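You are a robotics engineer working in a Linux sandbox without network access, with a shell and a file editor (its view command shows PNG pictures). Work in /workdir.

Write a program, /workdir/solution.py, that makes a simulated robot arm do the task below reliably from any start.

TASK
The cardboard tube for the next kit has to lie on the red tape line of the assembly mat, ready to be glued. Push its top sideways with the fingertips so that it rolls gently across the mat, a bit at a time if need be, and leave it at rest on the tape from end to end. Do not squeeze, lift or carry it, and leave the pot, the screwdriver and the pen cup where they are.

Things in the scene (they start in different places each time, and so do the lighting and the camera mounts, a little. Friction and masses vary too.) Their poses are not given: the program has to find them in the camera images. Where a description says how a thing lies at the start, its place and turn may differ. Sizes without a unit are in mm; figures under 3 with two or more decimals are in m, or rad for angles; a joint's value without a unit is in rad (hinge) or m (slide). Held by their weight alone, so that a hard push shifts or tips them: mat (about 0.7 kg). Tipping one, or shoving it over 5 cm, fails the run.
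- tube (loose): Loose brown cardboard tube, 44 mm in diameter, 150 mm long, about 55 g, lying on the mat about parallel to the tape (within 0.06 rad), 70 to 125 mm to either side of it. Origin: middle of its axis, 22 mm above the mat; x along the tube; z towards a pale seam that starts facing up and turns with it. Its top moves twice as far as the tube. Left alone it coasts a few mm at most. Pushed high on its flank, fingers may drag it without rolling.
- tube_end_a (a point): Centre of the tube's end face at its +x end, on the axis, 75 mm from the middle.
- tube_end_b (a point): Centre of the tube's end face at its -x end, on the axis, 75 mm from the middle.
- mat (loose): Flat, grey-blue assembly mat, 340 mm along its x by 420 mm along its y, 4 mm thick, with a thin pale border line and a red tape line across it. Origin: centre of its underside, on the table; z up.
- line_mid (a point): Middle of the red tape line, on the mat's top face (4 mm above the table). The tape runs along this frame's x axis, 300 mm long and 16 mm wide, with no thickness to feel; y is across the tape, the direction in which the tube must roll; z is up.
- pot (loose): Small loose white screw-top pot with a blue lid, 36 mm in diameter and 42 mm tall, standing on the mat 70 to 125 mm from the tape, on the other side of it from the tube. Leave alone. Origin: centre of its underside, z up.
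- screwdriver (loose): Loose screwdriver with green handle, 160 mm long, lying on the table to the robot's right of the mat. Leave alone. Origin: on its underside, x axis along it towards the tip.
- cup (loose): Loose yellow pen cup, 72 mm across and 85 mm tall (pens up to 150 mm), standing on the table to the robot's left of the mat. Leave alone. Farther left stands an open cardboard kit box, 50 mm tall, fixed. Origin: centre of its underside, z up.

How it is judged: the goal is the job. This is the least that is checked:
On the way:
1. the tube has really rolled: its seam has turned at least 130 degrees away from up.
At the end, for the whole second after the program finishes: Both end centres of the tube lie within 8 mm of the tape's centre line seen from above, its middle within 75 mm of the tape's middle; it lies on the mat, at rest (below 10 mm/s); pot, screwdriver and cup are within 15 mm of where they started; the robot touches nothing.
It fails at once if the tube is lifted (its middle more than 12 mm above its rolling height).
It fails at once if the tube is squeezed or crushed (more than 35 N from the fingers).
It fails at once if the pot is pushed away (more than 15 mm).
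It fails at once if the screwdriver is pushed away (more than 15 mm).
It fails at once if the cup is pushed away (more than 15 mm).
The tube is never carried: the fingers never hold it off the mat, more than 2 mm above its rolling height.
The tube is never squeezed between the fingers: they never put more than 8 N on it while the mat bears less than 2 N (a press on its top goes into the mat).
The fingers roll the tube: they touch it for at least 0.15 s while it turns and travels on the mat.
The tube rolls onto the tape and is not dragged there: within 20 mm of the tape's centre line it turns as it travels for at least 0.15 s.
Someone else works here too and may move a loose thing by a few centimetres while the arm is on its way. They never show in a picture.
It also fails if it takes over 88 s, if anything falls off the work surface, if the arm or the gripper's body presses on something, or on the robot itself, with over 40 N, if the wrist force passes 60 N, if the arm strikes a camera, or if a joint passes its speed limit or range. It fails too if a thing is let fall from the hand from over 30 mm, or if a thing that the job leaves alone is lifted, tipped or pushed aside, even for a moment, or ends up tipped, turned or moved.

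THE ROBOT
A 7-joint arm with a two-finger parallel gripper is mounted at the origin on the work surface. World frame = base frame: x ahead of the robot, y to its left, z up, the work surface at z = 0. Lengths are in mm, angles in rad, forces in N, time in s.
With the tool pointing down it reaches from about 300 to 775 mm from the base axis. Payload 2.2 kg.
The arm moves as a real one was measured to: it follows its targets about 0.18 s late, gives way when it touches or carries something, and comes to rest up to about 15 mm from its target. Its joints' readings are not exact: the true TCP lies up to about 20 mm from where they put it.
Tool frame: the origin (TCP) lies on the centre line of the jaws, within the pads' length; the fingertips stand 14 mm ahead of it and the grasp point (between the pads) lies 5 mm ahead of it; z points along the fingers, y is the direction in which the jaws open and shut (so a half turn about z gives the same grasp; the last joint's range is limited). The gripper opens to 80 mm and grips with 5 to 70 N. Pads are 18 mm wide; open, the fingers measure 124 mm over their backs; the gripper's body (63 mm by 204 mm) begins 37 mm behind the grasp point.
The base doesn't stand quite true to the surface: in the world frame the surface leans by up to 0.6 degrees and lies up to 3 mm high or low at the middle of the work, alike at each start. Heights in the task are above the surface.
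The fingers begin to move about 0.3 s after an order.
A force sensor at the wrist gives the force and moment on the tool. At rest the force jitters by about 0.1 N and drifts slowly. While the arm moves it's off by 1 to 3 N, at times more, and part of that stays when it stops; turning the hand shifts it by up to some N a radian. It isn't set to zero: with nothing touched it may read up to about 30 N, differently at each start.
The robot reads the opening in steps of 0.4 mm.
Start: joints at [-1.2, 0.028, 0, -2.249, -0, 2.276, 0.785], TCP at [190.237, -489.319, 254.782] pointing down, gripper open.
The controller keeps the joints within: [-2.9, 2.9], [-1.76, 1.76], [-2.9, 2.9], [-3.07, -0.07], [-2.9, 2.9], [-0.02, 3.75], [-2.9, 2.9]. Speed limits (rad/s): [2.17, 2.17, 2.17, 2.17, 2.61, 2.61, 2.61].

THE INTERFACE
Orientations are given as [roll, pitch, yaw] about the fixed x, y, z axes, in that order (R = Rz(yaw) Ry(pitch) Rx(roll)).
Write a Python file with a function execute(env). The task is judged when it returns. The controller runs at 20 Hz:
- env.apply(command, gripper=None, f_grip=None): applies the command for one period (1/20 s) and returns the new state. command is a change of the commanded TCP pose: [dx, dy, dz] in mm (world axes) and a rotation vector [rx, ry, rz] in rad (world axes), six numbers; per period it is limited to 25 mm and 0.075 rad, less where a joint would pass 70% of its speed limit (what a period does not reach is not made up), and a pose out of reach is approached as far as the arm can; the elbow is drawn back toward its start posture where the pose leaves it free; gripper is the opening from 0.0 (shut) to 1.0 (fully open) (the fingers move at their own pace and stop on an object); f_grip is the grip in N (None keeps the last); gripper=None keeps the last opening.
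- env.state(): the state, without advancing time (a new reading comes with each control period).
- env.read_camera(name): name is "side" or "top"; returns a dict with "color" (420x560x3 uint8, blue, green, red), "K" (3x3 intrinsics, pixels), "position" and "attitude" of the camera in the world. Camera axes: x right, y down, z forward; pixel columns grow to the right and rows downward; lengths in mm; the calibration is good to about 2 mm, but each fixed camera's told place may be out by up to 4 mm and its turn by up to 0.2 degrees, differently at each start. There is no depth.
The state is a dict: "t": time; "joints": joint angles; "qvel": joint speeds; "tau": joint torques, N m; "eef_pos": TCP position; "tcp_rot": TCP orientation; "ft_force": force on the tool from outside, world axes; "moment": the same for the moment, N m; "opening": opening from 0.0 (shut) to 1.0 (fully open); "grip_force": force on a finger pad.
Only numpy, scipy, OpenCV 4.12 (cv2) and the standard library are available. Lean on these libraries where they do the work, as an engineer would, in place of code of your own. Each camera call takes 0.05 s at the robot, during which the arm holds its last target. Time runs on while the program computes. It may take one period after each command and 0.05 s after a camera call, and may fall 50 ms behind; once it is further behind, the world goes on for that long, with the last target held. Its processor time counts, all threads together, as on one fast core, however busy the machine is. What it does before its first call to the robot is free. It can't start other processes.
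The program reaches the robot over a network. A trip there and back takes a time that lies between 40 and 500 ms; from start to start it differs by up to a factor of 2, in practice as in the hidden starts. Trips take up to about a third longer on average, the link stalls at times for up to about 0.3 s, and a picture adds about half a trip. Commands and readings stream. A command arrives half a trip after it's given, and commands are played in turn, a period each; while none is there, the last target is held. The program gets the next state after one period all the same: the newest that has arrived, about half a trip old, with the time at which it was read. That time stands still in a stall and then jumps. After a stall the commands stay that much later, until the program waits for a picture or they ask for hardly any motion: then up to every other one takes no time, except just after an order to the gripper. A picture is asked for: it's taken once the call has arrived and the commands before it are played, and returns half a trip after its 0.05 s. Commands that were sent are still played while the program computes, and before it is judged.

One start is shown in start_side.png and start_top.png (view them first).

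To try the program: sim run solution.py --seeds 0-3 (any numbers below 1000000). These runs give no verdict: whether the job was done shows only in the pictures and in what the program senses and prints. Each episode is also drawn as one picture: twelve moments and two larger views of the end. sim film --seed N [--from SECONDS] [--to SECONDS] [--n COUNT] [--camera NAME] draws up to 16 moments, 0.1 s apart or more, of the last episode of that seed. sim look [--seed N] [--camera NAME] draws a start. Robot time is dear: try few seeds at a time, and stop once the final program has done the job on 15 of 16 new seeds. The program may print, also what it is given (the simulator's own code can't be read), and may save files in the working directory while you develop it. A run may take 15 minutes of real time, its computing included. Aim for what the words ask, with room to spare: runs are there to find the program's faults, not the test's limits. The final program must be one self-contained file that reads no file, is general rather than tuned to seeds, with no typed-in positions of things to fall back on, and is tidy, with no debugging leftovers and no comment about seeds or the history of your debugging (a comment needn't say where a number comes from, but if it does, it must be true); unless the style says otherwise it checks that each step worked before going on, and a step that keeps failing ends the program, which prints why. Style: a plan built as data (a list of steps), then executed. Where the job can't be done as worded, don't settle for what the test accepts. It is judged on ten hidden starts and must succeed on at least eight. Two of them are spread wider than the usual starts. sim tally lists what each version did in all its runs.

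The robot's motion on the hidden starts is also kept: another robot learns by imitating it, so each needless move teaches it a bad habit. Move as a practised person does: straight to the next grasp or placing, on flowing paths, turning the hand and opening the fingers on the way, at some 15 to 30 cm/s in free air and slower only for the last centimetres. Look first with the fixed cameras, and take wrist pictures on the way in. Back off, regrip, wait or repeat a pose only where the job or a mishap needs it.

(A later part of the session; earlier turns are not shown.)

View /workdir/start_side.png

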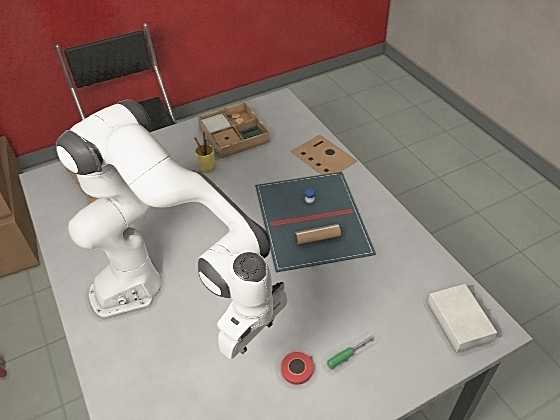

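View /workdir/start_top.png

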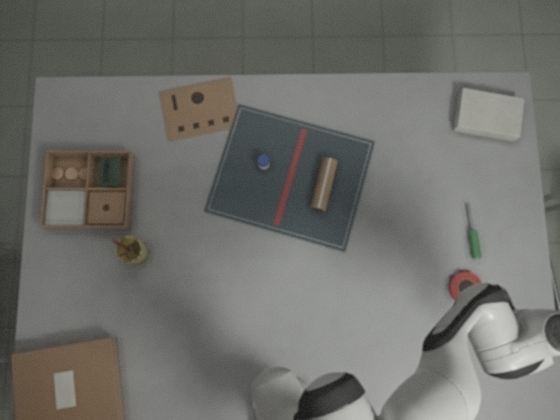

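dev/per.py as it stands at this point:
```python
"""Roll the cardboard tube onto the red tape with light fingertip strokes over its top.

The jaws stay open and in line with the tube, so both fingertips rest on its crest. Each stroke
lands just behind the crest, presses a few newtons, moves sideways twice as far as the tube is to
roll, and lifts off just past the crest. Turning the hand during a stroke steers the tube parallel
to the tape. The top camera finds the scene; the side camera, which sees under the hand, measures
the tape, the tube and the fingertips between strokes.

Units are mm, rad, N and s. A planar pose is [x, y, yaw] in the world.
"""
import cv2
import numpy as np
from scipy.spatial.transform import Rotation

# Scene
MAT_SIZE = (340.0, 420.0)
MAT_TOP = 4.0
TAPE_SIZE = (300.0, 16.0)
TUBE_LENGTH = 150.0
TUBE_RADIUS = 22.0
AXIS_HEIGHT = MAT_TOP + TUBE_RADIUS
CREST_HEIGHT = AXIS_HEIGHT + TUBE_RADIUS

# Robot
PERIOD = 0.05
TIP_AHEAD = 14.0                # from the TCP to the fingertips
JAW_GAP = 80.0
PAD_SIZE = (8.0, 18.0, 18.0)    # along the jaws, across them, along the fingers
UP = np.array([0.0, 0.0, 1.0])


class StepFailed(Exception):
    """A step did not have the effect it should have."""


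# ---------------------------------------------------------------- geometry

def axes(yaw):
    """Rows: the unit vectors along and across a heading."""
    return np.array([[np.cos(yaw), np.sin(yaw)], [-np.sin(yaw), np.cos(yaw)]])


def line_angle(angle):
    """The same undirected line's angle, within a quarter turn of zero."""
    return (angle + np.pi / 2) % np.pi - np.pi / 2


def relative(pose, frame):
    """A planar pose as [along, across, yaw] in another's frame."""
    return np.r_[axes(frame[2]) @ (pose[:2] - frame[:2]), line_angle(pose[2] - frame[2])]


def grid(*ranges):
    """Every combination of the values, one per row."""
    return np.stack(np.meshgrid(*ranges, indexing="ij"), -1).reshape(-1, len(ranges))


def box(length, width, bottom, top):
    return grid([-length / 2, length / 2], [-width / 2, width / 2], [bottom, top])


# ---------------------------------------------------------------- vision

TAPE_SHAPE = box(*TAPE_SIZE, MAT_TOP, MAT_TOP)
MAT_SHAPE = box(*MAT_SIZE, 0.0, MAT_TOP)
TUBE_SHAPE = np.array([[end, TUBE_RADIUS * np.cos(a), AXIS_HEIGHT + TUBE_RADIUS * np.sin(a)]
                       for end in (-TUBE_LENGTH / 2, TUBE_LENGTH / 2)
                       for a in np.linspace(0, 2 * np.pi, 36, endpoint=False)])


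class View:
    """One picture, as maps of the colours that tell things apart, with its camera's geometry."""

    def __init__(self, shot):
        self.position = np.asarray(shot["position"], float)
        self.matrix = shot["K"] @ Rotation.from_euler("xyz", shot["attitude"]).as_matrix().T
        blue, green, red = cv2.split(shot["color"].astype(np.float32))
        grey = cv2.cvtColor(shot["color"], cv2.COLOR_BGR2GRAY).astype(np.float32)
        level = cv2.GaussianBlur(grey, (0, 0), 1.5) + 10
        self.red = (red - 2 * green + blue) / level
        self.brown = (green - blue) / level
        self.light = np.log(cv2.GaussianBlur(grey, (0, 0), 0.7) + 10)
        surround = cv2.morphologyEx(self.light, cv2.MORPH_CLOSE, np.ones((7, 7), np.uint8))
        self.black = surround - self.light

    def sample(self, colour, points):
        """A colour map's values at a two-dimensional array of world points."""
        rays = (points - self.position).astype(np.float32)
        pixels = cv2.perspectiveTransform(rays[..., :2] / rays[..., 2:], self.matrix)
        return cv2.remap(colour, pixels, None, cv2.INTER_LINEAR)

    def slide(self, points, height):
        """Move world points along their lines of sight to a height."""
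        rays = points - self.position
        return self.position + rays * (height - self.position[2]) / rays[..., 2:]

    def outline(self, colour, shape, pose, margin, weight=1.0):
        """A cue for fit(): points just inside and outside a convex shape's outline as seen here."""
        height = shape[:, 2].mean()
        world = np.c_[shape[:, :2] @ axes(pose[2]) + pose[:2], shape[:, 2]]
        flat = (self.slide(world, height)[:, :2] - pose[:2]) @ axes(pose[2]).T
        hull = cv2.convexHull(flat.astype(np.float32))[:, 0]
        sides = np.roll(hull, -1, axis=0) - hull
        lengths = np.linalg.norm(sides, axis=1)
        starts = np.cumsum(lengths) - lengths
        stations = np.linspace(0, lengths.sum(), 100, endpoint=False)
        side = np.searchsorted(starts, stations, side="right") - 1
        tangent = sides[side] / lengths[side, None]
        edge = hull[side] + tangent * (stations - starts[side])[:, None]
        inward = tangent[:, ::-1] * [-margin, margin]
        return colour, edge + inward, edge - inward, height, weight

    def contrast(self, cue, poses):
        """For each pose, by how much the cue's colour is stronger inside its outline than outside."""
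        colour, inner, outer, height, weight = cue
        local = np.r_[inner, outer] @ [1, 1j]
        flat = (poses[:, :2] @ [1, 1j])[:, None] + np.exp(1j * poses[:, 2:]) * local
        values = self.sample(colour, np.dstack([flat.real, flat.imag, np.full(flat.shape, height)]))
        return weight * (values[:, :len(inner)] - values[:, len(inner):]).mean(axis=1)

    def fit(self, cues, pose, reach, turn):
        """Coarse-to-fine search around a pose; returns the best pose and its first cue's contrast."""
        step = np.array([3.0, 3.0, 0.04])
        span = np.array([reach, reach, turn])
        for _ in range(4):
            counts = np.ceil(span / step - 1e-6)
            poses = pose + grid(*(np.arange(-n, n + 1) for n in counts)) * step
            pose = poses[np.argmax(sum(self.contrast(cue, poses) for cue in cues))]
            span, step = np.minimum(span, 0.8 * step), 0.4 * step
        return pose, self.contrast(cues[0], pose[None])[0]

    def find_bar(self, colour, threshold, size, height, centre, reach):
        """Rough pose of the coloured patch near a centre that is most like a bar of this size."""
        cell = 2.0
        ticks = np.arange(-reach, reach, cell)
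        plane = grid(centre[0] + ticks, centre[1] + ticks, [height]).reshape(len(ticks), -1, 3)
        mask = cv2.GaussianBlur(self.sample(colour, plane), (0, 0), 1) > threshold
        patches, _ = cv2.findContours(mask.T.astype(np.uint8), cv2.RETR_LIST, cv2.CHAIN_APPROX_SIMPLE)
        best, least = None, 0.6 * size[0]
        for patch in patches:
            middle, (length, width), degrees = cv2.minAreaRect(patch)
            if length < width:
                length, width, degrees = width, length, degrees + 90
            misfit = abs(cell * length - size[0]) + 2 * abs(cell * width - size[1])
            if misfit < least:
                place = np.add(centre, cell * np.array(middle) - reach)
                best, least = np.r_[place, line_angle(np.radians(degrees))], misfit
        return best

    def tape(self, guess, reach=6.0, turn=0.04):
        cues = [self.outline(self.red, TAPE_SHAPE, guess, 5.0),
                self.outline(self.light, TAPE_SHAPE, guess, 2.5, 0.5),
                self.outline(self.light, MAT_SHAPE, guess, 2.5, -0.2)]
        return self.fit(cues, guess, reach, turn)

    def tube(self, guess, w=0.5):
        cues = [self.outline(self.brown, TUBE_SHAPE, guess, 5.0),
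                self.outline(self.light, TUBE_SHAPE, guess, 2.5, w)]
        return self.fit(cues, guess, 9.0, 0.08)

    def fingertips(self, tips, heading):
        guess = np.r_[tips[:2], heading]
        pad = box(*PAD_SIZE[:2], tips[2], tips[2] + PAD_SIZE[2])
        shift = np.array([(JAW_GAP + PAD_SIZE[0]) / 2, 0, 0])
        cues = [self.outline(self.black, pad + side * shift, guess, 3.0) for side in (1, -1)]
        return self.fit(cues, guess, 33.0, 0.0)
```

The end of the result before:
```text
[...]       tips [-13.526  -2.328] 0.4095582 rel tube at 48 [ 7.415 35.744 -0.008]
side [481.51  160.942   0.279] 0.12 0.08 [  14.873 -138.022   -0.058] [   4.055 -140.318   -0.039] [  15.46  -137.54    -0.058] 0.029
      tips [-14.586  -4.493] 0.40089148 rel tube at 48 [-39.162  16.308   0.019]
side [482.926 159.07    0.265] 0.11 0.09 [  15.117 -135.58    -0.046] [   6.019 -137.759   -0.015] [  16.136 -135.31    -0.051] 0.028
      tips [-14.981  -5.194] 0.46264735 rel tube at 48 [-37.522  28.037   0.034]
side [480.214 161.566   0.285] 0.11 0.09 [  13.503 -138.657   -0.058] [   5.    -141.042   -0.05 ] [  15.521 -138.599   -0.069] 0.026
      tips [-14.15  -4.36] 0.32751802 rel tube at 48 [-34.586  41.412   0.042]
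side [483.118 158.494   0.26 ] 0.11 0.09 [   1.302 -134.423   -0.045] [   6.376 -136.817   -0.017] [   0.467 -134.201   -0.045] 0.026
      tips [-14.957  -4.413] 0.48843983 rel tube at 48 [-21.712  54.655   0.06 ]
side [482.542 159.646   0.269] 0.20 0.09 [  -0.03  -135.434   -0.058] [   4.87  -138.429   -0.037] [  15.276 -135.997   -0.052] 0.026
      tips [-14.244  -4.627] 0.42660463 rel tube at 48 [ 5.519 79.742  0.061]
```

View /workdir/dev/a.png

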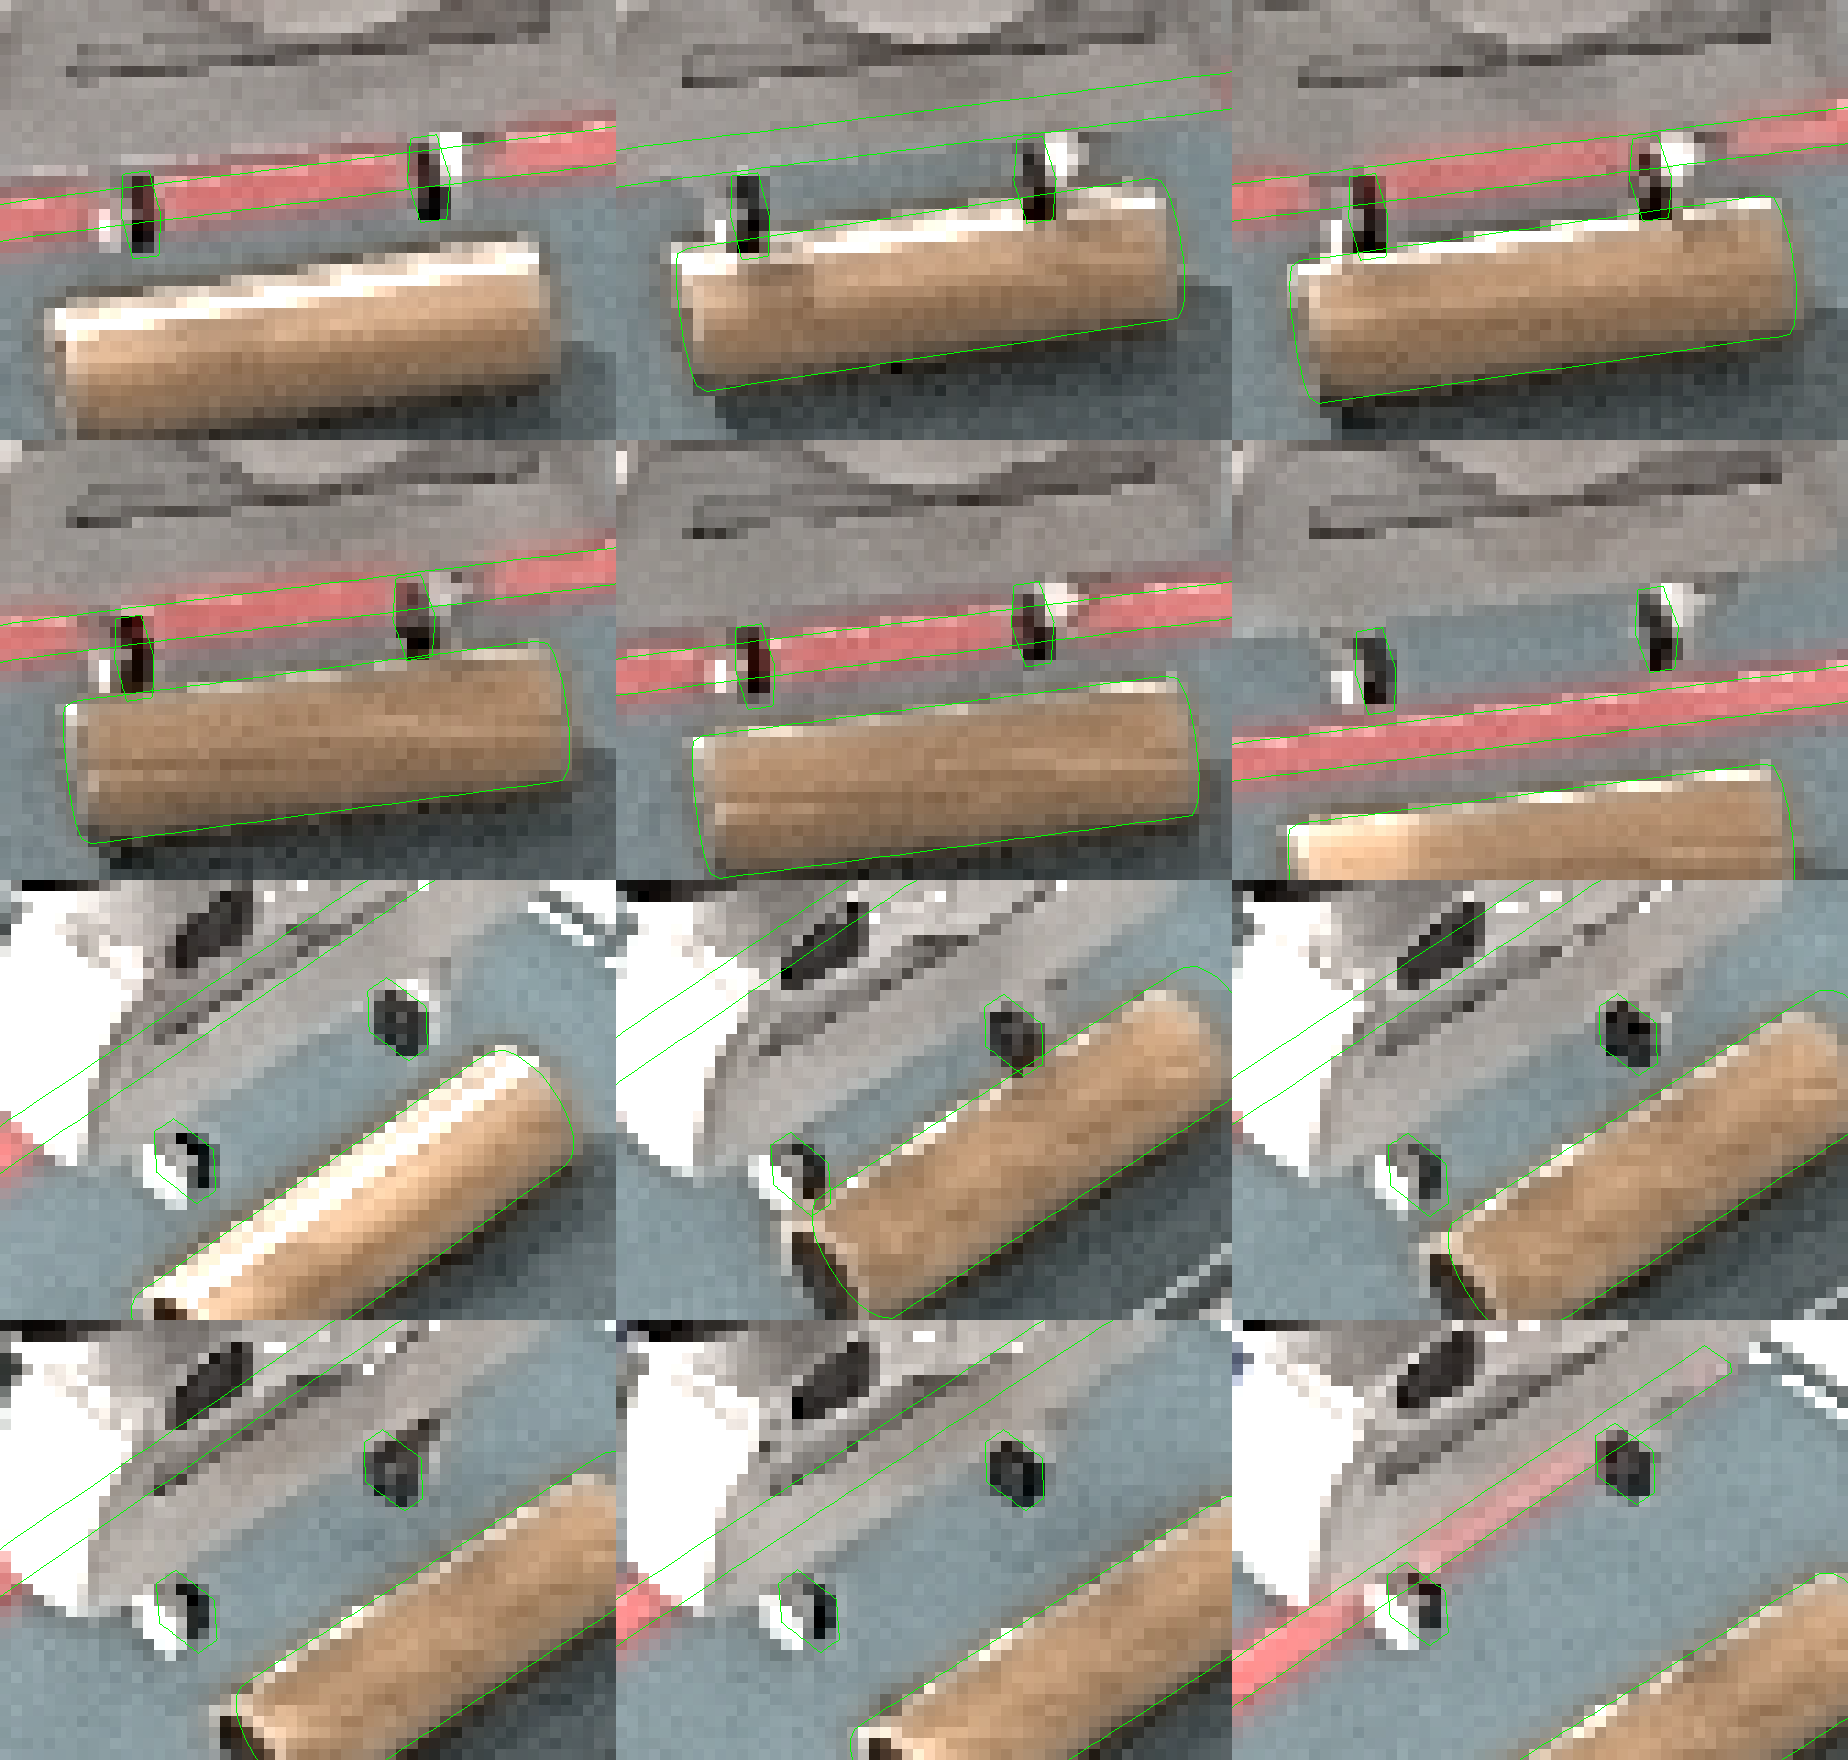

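```bash
cd /workdir; python3 - <<'E'
s=open('dev/per.py').read()
s=s[:s.index('    def tape(self')]
s=s.replace('import cv2\n','from collections import deque, namedtuple\n\nimport cv2\n')
s=s.replace('''UP = np.array([0.0, 0.0, 1.0])
''','''WRIST_LIMIT = 2.7               # last joint, with a margin for steering
UP = np.array([0.0, 0.0, 1.0])

# Motion
TRAVEL_SPEED = 280.0
STROKE_SPEED = 70.0
TOUCH_SPEED = 24.0
HOVER = 32.0                    # fingertips above the crest while its height is not yet felt
CLEARANCE = 14.0                # the same between strokes
WITHDRAWAL = 80.0
TOUCH_FORCE = 2.0
PRESS_FORCE = 4.0
FORCE_LIMIT = 15.0
PRESS_GAIN = 2.0                # mm/s per N
HALF_STROKE = 15.0              # fingertips off the crest at either end of a stroke
SKID_OFFSET = 19.0              # pressed further off the crest, the tube may skid
STEER_LIMIT = 0.12              # per stroke

# Goal
END_TOLERANCE = 3.5             # either end of the tube from the tape's centre line
LEAST_ROLL = TUBE_RADIUS * np.radians(150)
''')
s=s.replace('''    def fit(self, cues, pose, reach, turn):''','''    def fit(self, cues, pose, reach, turn, pitch=3.0):''').replace("step = np.array([3.0, 3.0, 0.04])","step = pitch * np.array([1, 1, 2 / TUBE_LENGTH])")
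s+='''    def tape(self, guess):
        """Pose of the tape, from its own edges and the mat's."""
        rough = [self.outline(self.red, TAPE_SHAPE, guess, 8.0),
                 self.outline(self.light, MAT_SHAPE, guess, 18.0, -0.5)]
        pose, _ = self.fit(rough, guess, 50.0, 0.1, pitch=8.0)
        cues = [self.outline(self.red, TAPE_SHAPE, pose, 5.0),
                self.outline(self.light, TAPE_SHAPE, pose, 2.5, 0.5),
                self.outline(self.light, MAT_SHAPE, pose, 2.5, -0.2)]
        pose, strength = self.fit(cues, pose, 12.0, 0.06, pitch=2.0)
        if strength < 0.02:
            raise StepFailed("the tape is not to be seen")
        return pose

    def tube(self, guess):
        """Pose of the tube, which may be some centimetres from the guess."""
        rough = [self.outline(self.brown, TUBE_SHAPE, guess, 12.0)]
        pose, strength = self.fit(rough, guess, 63.0, 0.36, pitch=9.0)
        if strength < 0.08:
            raise StepFailed("the tube is not to be seen")
        cues = [self.outline(self.brown, TUBE_SHAPE, pose, 5.0),
                self.outline(self.light, TUBE_SHAPE, pose, 2.5, 0.5, sides_only=True)]
        return self.fit(cues, pose, 6.0, 0.08)[0]

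    def fingertips(self, guess, heading):
        """A point on the line of sight to the middle between the two fingertips."""
        pose = np.r_[guess[:2], heading]
        pad = box(*PAD_SIZE[:2], guess[2], guess[2] + PAD_SIZE[2])
        shift = np.array([(JAW_GAP + PAD_SIZE[0]) / 2, 0, 0])
        cues = [self.outline(self.black, pad + side * shift, pose, 3.0) for side in (1, -1)]
        pose, strength = self.fit(cues, pose, 33.0, 0.0)
        if strength < 0.15:
            raise StepFailed("the fingertips are not to be seen")
        return np.r_[pose[:2], guess[2]]


# ---------------------------------------------------------------- arm

def ease(duration, ramp=0.3):
    """Share of a move done after each period, with smooth starting and stopping."""
    count = int(np.ceil((max(duration, ramp / 2) + ramp) / PERIOD))
    times = (np.arange(count) + 0.5) * PERIOD
    speed = np.sin(np.pi / 2 * np.minimum(np.minimum(times, times[::-1]) / ramp, 1)) ** 2
    return np.cumsum(speed) / speed.sum()


class Arm:
    """The hand, pointing down, as a fingertip position and the heading of the line of its jaws."""

    def __init__(self, env):
        self.env = env
        self.states = deque([env.state()], maxlen=4)
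        self.target = self.tips
        self.heading = self.states[-1]["tcp_rot"][2] + np.pi / 2
        self.tare = 0.0

    @property
    def tips(self):
        """Where the joints' readings put the fingertips."""
        return self.states[-1]["eef_pos"] - TIP_AHEAD * UP

    @property
    def press(self):
        return np.mean([state["ft_force"][2] for state in self.states][-2:]) - self.tare

    @property
    def speed(self):
        """Measured speed; infinite while a stalled link leaves it unknown."""
        old, new = self.states[0], self.states[-1]
        elapsed = new["t"] - old["t"]
        return np.linalg.norm(new["eef_pos"] - old["eef_pos"]) / elapsed if elapsed else np.inf

    def zero_force(self):
        self.tare = np.median([state["ft_force"][2] for state in self.states])

    def command(self, target, heading):
        change = np.r_[target - self.target, 0, 0, heading - self.heading]
        self.target, self.heading = target, heading
        self.states.append(self.env.apply(change))

    def look(self, camera):
        view = View(self.env.read_camera(camera))
        self.states.append(self.env.state())
        return view

    def path(self, goal, heading, speed, via=None, ramp=0.3):
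        """Targets along a straight line to a goal, or along a curve drawn towards a via point."""
        start, turn = self.target, heading - self.heading
        via = (start + goal) / 2 if via is None else via
        duration = max(np.linalg.norm(goal - start) / speed, abs(turn) / 1.2)
        return [((1 - u) ** 2 * start + 2 * u * (1 - u) * via + u ** 2 * goal, self.heading + u * turn)
                for u in ease(duration, ramp)]

    def glide(self, *args, **kwargs):
        for target, heading in self.path(*args, **kwargs):
            self.command(target, heading)

    def hold_until(self, condition):
        """Hold the target, for a second at most, until the lagging arm meets a condition."""
        for _ in range(round(1 / PERIOD)):
            if condition():
                return
            self.command(self.target, self.heading)


# ---------------------------------------------------------------- job

def resting_height(offset):
    """Height of fingertips that rest on the tube this far to the side of its crest."""
    overhang = np.clip(np.abs(offset) - PAD_SIZE[1] / 2, 0, TUBE_RADIUS)
    return AXIS_HEIGHT + np.sqrt(TUBE_RADIUS ** 2 - overhang ** 2)


class Job:
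    """What is known of the scene, and the actions and checks that the plan is made of."""

    def __init__(self, env):
        self.arm = Arm(env)
        self.tape = self.tube = None
        self.error = np.zeros(3)    # fingertips as seen and felt, minus fingertips as read
        self.felt = False           # whether a touch has settled that error's height
        self.rolled = 0.0           # net travel of the tube under the fingers
        self.rolled_enough = False

    # Measurements

    def observe(self):
        view = self.arm.look("side")
        self.tape = view.tape(self.tape)
        self.tube = view.tube(self.tube)
        return view

    def off_crest(self, points):
        return (points[..., :2] - self.tube[:2]) @ axes(self.tube[2])[1]

    def end_error(self):
        _, across, skew = relative(self.tube, self.tape)
        return abs(across) + abs(np.sin(skew)) * TUBE_LENGTH / 2

    def on_tape(self):
        return self.rolled_enough and self.end_error() < END_TOLERANCE

    def still_to_roll(self):
        """Signed way to the tape; a tube too near it for a proper roll goes outwards first."""
        way = -relative(self.tube, self.tape)[1]
        if self.rolled_enough or abs(self.rolled + way) > LEAST_ROLL:
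            return way
        return -np.copysign(LEAST_ROLL, way) - self.rolled

    def landing(self, height):
        """Arm target at a height above the crest, where the next stroke is to begin."""
        way = self.still_to_roll()
        strokes = max(1, np.ceil(abs(way) / (2 * HALF_STROKE)))
        behind = min(abs(way) / strokes / 2 + 3, HALF_STROKE) if self.felt else HALF_STROKE / 2
        place = self.tube[:2] - np.copysign(behind, way) * axes(self.tube[2])[1]
        return np.r_[place, CREST_HEIGHT + height] - self.error

    def along_tube(self):
        """The nearest heading that puts the jaws in line with the tube."""
        return self.arm.heading + line_angle(self.tube[2] - self.arm.heading)

    # Actions

    def survey(self):
        view = self.arm.look("top")
        ahead = view.slide(view.position + view.matrix[2], MAT_TOP)[:2]
        self.tape = view.tape(view.find_bar(view.red, 0.3, TAPE_SIZE, MAT_TOP, ahead, 500))
        self.tube = view.tube(view.find_bar(view.brown, 0.12, (TUBE_LENGTH, 2 * TUBE_RADIUS),
                                            AXIS_HEIGHT, self.tape[:2], 240))

    def approach(self):
        """Sweep in over the tube, turning the hand the short way if the last joint allows."""
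        arm, heading = self.arm, self.along_tube()
        joints = arm.states[-1]["joints"]
        bearing = max(np.arctan2(pose[1], pose[0]) for pose in (self.tube, self.tape))
        if joints[6] + (bearing - joints[0]) - (heading - arm.heading) > WRIST_LIMIT:
            heading += np.pi
        goal = self.landing(HOVER)
        arm.glide(goal, heading, TRAVEL_SPEED, via=(arm.target + goal) / 2 + 50 * UP, ramp=0.8)

    def sight_fingertips(self):
        arm = self.arm
        arm.hold_until(lambda: arm.speed < 30)
        view = self.observe()
        self.error = view.fingertips(arm.tips, line_angle(arm.heading)) - arm.tips

    def touch_down(self):
        """Swing back over the tube and lower the fingertips until they rest on it."""
        arm = self.arm
        arm.zero_force()
        goal = self.landing(2.0 if self.felt else HOVER - 12)
        floor = self.landing(-20.0 if self.felt else -40.0)[2]
        arm.glide(goal, self.along_tube(), 120.0, via=np.r_[goal[:2], arm.target[2]], ramp=0.2)
        while arm.press < TOUCH_FORCE or (arm.speed > TOUCH_SPEED / 2 and arm.press < PRESS_FORCE):
            if arm.target[2] < floor:
                raise StepFailed("the fingertips did not meet the tube")
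            arm.command(arm.target - TOUCH_SPEED * PERIOD * UP, arm.heading)

    def calibrate(self):
        """The touching fingertips are where their line of sight meets the tube."""
        arm = self.arm
        view = self.observe()
        seen = view.fingertips(arm.tips + self.error, line_angle(arm.heading))
        for height in np.arange(CREST_HEIGHT, CREST_HEIGHT - 12, -0.2):
            point = view.slide(seen, height)
            if height < resting_height(self.off_crest(point)) + 0.2:
                self.error, self.felt = point - arm.tips, True
                return
        raise StepFailed("the fingertips came down beside the tube")

    def sweep(self):
        """Roll the tube under the fingertips, which move twice as far as it does."""
        arm = self.arm
        offset = self.off_crest(arm.tips + self.error)
        if abs(offset) > SKID_OFFSET:
            raise StepFailed("the fingertips landed too far from the tube's crest")
        travel = np.clip(self.still_to_roll(), min(-HALF_STROKE - offset, 0), max(HALF_STROKE - offset, 0))
        steer = np.clip(-relative(self.tube, self.tape)[2], -STEER_LIMIT, STEER_LIMIT)
        across = np.r_[axes(self.tube[2] + steer / 2)[1], 0]
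        goal = arm.target + across * (2 * travel + (arm.tips - arm.target) @ across)
        for target, heading in arm.path(goal, arm.heading + steer, STROKE_SPEED):
            if arm.press > FORCE_LIMIT:
                raise StepFailed("the fingertips press too hard")
            height = arm.target[2] + PRESS_GAIN * (arm.press - PRESS_FORCE) * PERIOD
            arm.command(np.r_[target[:2], height], heading)

    def lift_off(self):
        arm = self.arm
        height = self.landing(CLEARANCE if self.felt else HOVER)[2]
        arm.glide(np.r_[arm.target[:2], height], arm.heading, 100.0, ramp=0.2)
        arm.hold_until(lambda: arm.tips[2] > height - CLEARANCE + 2)

    def stroke(self):
        try:
            self.touch_down()
            if not self.felt:
                self.calibrate()
            self.sweep()
        except StepFailed:
            self.lift_off()
            self.observe()
            raise
        before = relative(self.tube, self.tape)[1]
        self.lift_off()
        self.observe()
        self.rolled += relative(self.tube, self.tape)[1] - before
        self.rolled_enough |= abs(self.rolled) > LEAST_ROLL - END_TOLERANCE

    def withdraw(self):
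        arm = self.arm
        arm.glide(np.r_[arm.target[:2], self.landing(WITHDRAWAL)[2]], arm.heading, 200.0)

    def confirm(self):
        self.observe()
        if self.end_error() > 2 * END_TOLERANCE:
            raise StepFailed(f"an end of the tube lies {self.end_error():.1f} mm off the line")


# ---------------------------------------------------------------- plan

Step = namedtuple("Step", "name action tries done", defaults=(1, lambda: True))


def make_plan(job):
    return [
        Step("find the tape and the tube", job.survey, tries=3),
        Step("reach over the tube", job.approach),
        Step("sight the fingertips and the tube", job.sight_fingertips, tries=3),
        Step("roll the tube onto the tape", job.stroke, tries=15, done=job.on_tape),
        Step("lift the hand away", job.withdraw),
        Step("check that the tube stayed", job.confirm, tries=2),
    ]


def run(step):
    """Repeat a step until it is done; returns None, or why it was given up."""
    reason = None
    for _ in range(step.tries):
        try:
            step.action()
        except StepFailed as failure:
            reason = str(failure)
            print(f"{step.name}: {reason}")
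            continue
        if step.done():
            return None
        reason = f"not done after {step.tries} tries"
    return reason


def execute(env):
    job = Job(env)
    for step in make_plan(job):
        reason = run(step)
        if reason:
            print(f"Stopped at '{step.name}': {reason}.")
            return
    print(f"The tube lies on the tape, its ends within {job.end_error():.1f} mm of the centre line.")
'''
s=s.replace("def outline(self, colour, shape, pose, margin, weight=1.0):","def outline(self, colour, shape, pose, margin, weight=1.0, sides_only=False):")
s=s.replace("        return colour, edge + inward, edge - inward, height, weight","        keep = np.abs(tangent[:, 0]) >= (0.99 if sides_only else 0)\n        return colour, (edge + inward)[keep], (edge - inward)[keep], height, weight")
s=s.replace("        return best\n","        if best is None:\n            raise StepFailed(f\"no bar of {size[0]:.0f} by {size[1]:.0f} mm is to be seen\")\n        return best\n")
open('solution.py','w').write(s)
E
cat > dev/harness.py <<'E'

import pickle
np.set_printoptions(precision=1,suppress=True,linewidth=200)
_execute=execute
class Rec:
    def __init__(s,env): s.env=env;s.log=[];s.pics=[];s.job=None;s.tag=''
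    def state(s): return s.env.state()
    def apply(s,c,**k):
        st=s.env.apply(c,**k); s.log.append(dict(st,cmd=s.job.arm.target,hd=s.job.arm.heading,tag=s.tag,tare=s.job.arm.tare,tube=s.job.tube,err=s.job.error)); return st
    def read_camera(s,n):
        c=s.env.read_camera(n); s.pics.append(dict(c,name=n,s=s.env.state(),tag=s.tag,tube=s.job.tube,tape=s.job.tape)); return c
def execute(env):
    r=Rec(env); init=Job.__init__
    def i2(self,e): init(self,e); r.job=self
    Job.__init__=i2
    def wrap(n):
        f=getattr(Job,n)
        def g(j,*a):
            r.tag=n
            if n=='sweep': print('  %.1f land off %.1f dz %.1f err'%(env.state()['t'],j.off_crest(j.arm.tips+j.error),(j.arm.tips+j.error)[2]-48),j.error,'tube',relative(j.tube,j.tape)*[1,1,75])
            return f(j,*a)
        setattr(Job,n,g)
    for n in('approach','sight_fingertips','touch_down','sweep','lift_off','withdraw'): wrap(n)
    _execute(r); j=r.job; T=env.state()['t']; r.tag='after'
    print('end %.1f side'%T,relative(j.tube,j.tape)*[1,1,75],'tape',j.tape*[1,1,57.3],'q7 %.2f'%env.state()['joints'][6])
    if TRUTH:
        j.arm.glide(j.arm.target+[0,0,60],j.arm.heading,250)
        j.arm.glide(np.array([330,-380,230.]),j.arm.heading-.6,400); j.arm.hold_until(lambda:j.arm.speed<80)
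        v=j.arm.look('top');tp=v.tape(j.tape);e=relative(v.tube(j.tube),tp)*[1,1,75];print('TOP TRUTH',e,'end err %.1f'%(abs(e[1])+abs(e[2])))
    k='%d_%d'%(j.tape[0],j.tape[1]);print('log',k)
    pickle.dump((r.log,r.pics),open(f'/workdir/dev/r_{k}.pkl','wb'))
E
cat > dev/go.sh <<'E'
cd /workdir; (cat solution.py; echo "TRUTH=${2:-1}"; cat dev/harness.py) > dev/t.py; sim run dev/t.py --seeds $1
E
bash dev/go.sh 2-5
```

```text
seed 2: ran (21.01 s, 0.56 s of it while the program computed)
  peaks (forces smoothed over 0.04 s; joint_speed as a share of its limit): {'wrist_N': 7.65, 'joint_speed': 0.35}
  printed:
      5.4 land off -1.5 dz 0.0 err [  2.6  13.1 -11.3] tube [ -7.5 -95.1  -3.4]
      8.0 land off -14.4 dz -1.1 err [  2.6  13.1 -11.3] tube [ -3.6 -77.6  -5. ]
      11.2 land off -14.3 dz -0.9 err [  2.6  13.1 -11.3] tube [ -6.1 -47.5  -2.6]
      14.2 land off -11.7 dz -0.7 err [  2.6  13.1 -11.3] tube [ -9.2 -18.1  -0.8]
    The tube lies on the tape, its ends within 3.2 mm of the centre line.
    end 16.7 side [-11.2  -1.5   1.8] tape [653.2  23.1 -13.5] q7 2.62
    TOP TRUTH [-14.1  -2.1   2.4] end err 4.5
    log 653_23
seed 3: ran (25.08 s, 0.68 s of it while the program computed)
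  peaks (forces smoothed over 0.04 s; joint_speed as a share of its limit): {'wrist_N': 7.49, 'joint_speed': 0.35}
  printed:
      4.8 land off 0.9 dz 0.0 err [ -4.5   5.8 -12.3] tube [  18.4 -119.3   -6.8]
      7.3 land off -12.1 dz -0.1 err [ -4.5   5.8 -12.3] tube [  29.2 -103.9   -1.8]
      10.2 land off -11.8 dz -0.0 err [ -4.5   5.8 -12.3] tube [ 41.6 -73.1   0.8]
      13.2 land off -10.7 dz 0.2 err [ -4.5   5.8 -12.3] tube [ 53.  -42.4   1.4]
      16.2 land off -9.2 dz 0.4 err [ -4.5   5.8 -12.3] tube [ 63.5 -16.7   2.1]
      18.9 land off -5.5 dz 0.1 err [ -4.5   5.8 -12.3] tube [ 66.  -11.1  10.1]
    The tube lies on the tape, its ends within 4.6 mm of the centre line.
    end 21.2 side [76.3  4.5  0.1] tape [594.1 -67.4   2.7] q7 2.18
    TOP TRUTH [69.6  2.   1.1] end err 3.0
    log 594_-67
seed 4: ran (43.28 s, 1.32 s of it while the program computed)
  peaks (forces smoothed over 0.04 s; joint_speed as a share of its limit): {'wrist_N': 8.34, 'joint_speed': 0.38}
  printed:
      5.3 land off 0.4 dz 0.0 err [-10.    8.2 -10.1] tube [  21.5 -102.1   -3.1]
      8.1 land off -13.8 dz -1.1 err [-10.    8.2 -10.1] tube [ 24.6 -84.6  -4.6]
      11.2 land off -13.5 dz -1.8 err [-10.    8.2 -10.1] tube [ 29.6 -54.5   1. ]
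      14.3 land off 7.4 dz 0.5 err [-10.    8.2 -10.1] tube [28.9  3.6  7.9]
      16.4 land off 0.8 dz 0.9 err [-10.    8.2 -10.1] tube [35.3 -0.8  5.6]
      18.5 land off 1.3 dz 1.1 err [-10.    8.2 -10.1] tube [38.6 -0.8  6. ]
      20.6 land off 1.2 dz 1.1 err [-10.    8.2 -10.1] tube [38.5 -0.9  6.2]
      22.6 land off 1.1 dz 1.2 err [-10.    8.2 -10.1] tube [41.8 -0.8  5.6]
      24.8 land off 0.8 dz 1.1 err [-10.    8.2 -10.1] tube [41.5 -1.3  6. ]
      26.9 land off 0.5 dz 1.3 err [-10.    8.2 -10.1] tube [45.  -1.5  5.6]
      29.0 land off 1.1 dz 1.3 err [-10.    8.2 -10.1] tube [45.5 -0.7  5.4]
      31.1 land off 0.6 dz 1.3 err [-10.    8.2 -10.1] tube [48.  -1.3  5. ]
      33.2 land off 0.9 dz 1.4 err [-10.    8.2 -10.1] tube [48.9 -0.7  5.6]
      35.5 land off 0.7 dz 1.3 err [-10.    8.2 -10.1] tube [48.7 -1.   5.4]
      37.8 land off 0.9 dz 1.5 err [-10.    8.2 -10.1] tube [51.3 -0.9  4.6]
    Stopped at 'roll the tube onto the tape': not done after 15 tries.
    end 39.3 side [51.8 -1.5  5.7] tape [546.4 -67.2 -14.1] q7 2.45
    TOP TRUTH [53.6 -2.3  4.8] end err 7.1
    log 546_-67
seed 5: ran (43.27 s, 1.01 s of it while the program computed)
  peaks (forces smoothed over 0.04 s; joint_speed as a share of its limit): {'wrist_N': 9.6, 'joint_speed': 0.26}
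  printed:
      5.9 land off 11.2 dz 0.0 err [-8.8  8.3 -6.2] tube [-19.2  89.8  -3.8]
      8.8 land off 11.0 dz 0.4 err [-8.8  8.3 -6.2] tube [-4.4 60.9 -2.7]
      11.9 land off 9.7 dz 1.0 err [-8.8  8.3 -6.2] tube [10.2 16.  -5.2]
      14.3 land off -6.7 dz 2.8 err [-8.8  8.3 -6.2] tube [ 17.6  -2.9 -18. ]
      16.4 land off 2.9 dz 2.3 err [-8.8  8.3 -6.2] tube [ 19.9   2.5 -18.6]
      18.6 land off 2.4 dz 2.5 err [-8.8  8.3 -6.2] tube [ 26.6   0.5 -18.9]
      20.6 land off 2.4 dz 2.7 err [-8.8  8.3 -6.2] tube [ 29.6   2.  -17.8]
      22.7 land off 2.7 dz 2.7 err [-8.8  8.3 -6.2] tube [ 33.9   0.6 -14.5]
      24.7 land off 2.4 dz 2.6 err [-8.8  8.3 -6.2] tube [ 35.4   3.1 -15. ]
      26.8 land off 2.3 dz 2.8 err [-8.8  8.3 -6.2] tube [ 39.5   2.6 -15.4]
      29.0 land off 2.8 dz 2.7 err [-8.8  8.3 -6.2] tube [ 43.1   3.7 -13.5]
      31.3 land off 2.0 dz 2.9 err [-8.8  8.3 -6.2] tube [ 50.2   1.9 -12.8]
      33.7 land off 3.0 dz 2.9 err [-8.8  8.3 -6.2] tube [ 50.8   2.9 -11.8]
      36.1 land off 3.3 dz 2.8 err [-8.8  8.3 -6.2] tube [ 55.5   2.9 -11.9]
      38.3 land off 2.7 dz 3.4 err [-8.8  8.3 -6.2] tube [ 61.4   2.8 -13.5]
    Stopped at 'roll the tube onto the tape': not done after 15 tries.
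    end 39.4 side [ 65.1   2.  -13.7] tape [507.5  -1.1  -7.1] q7 -0.59
    TOP TRUTH [ 64.3  -1.2 -14. ] end err 15.2
    log 507_-1
seed 2 drawn, picture: /workdir/pics/film_12_2.png
seed 3 drawn, picture: /workdir/pics/film_12_3.png
seed 4 drawn, picture: /workdir/pics/film_12_4.png
seed 5 drawn, picture: /workdir/pics/film_12_5.png
4 run
```

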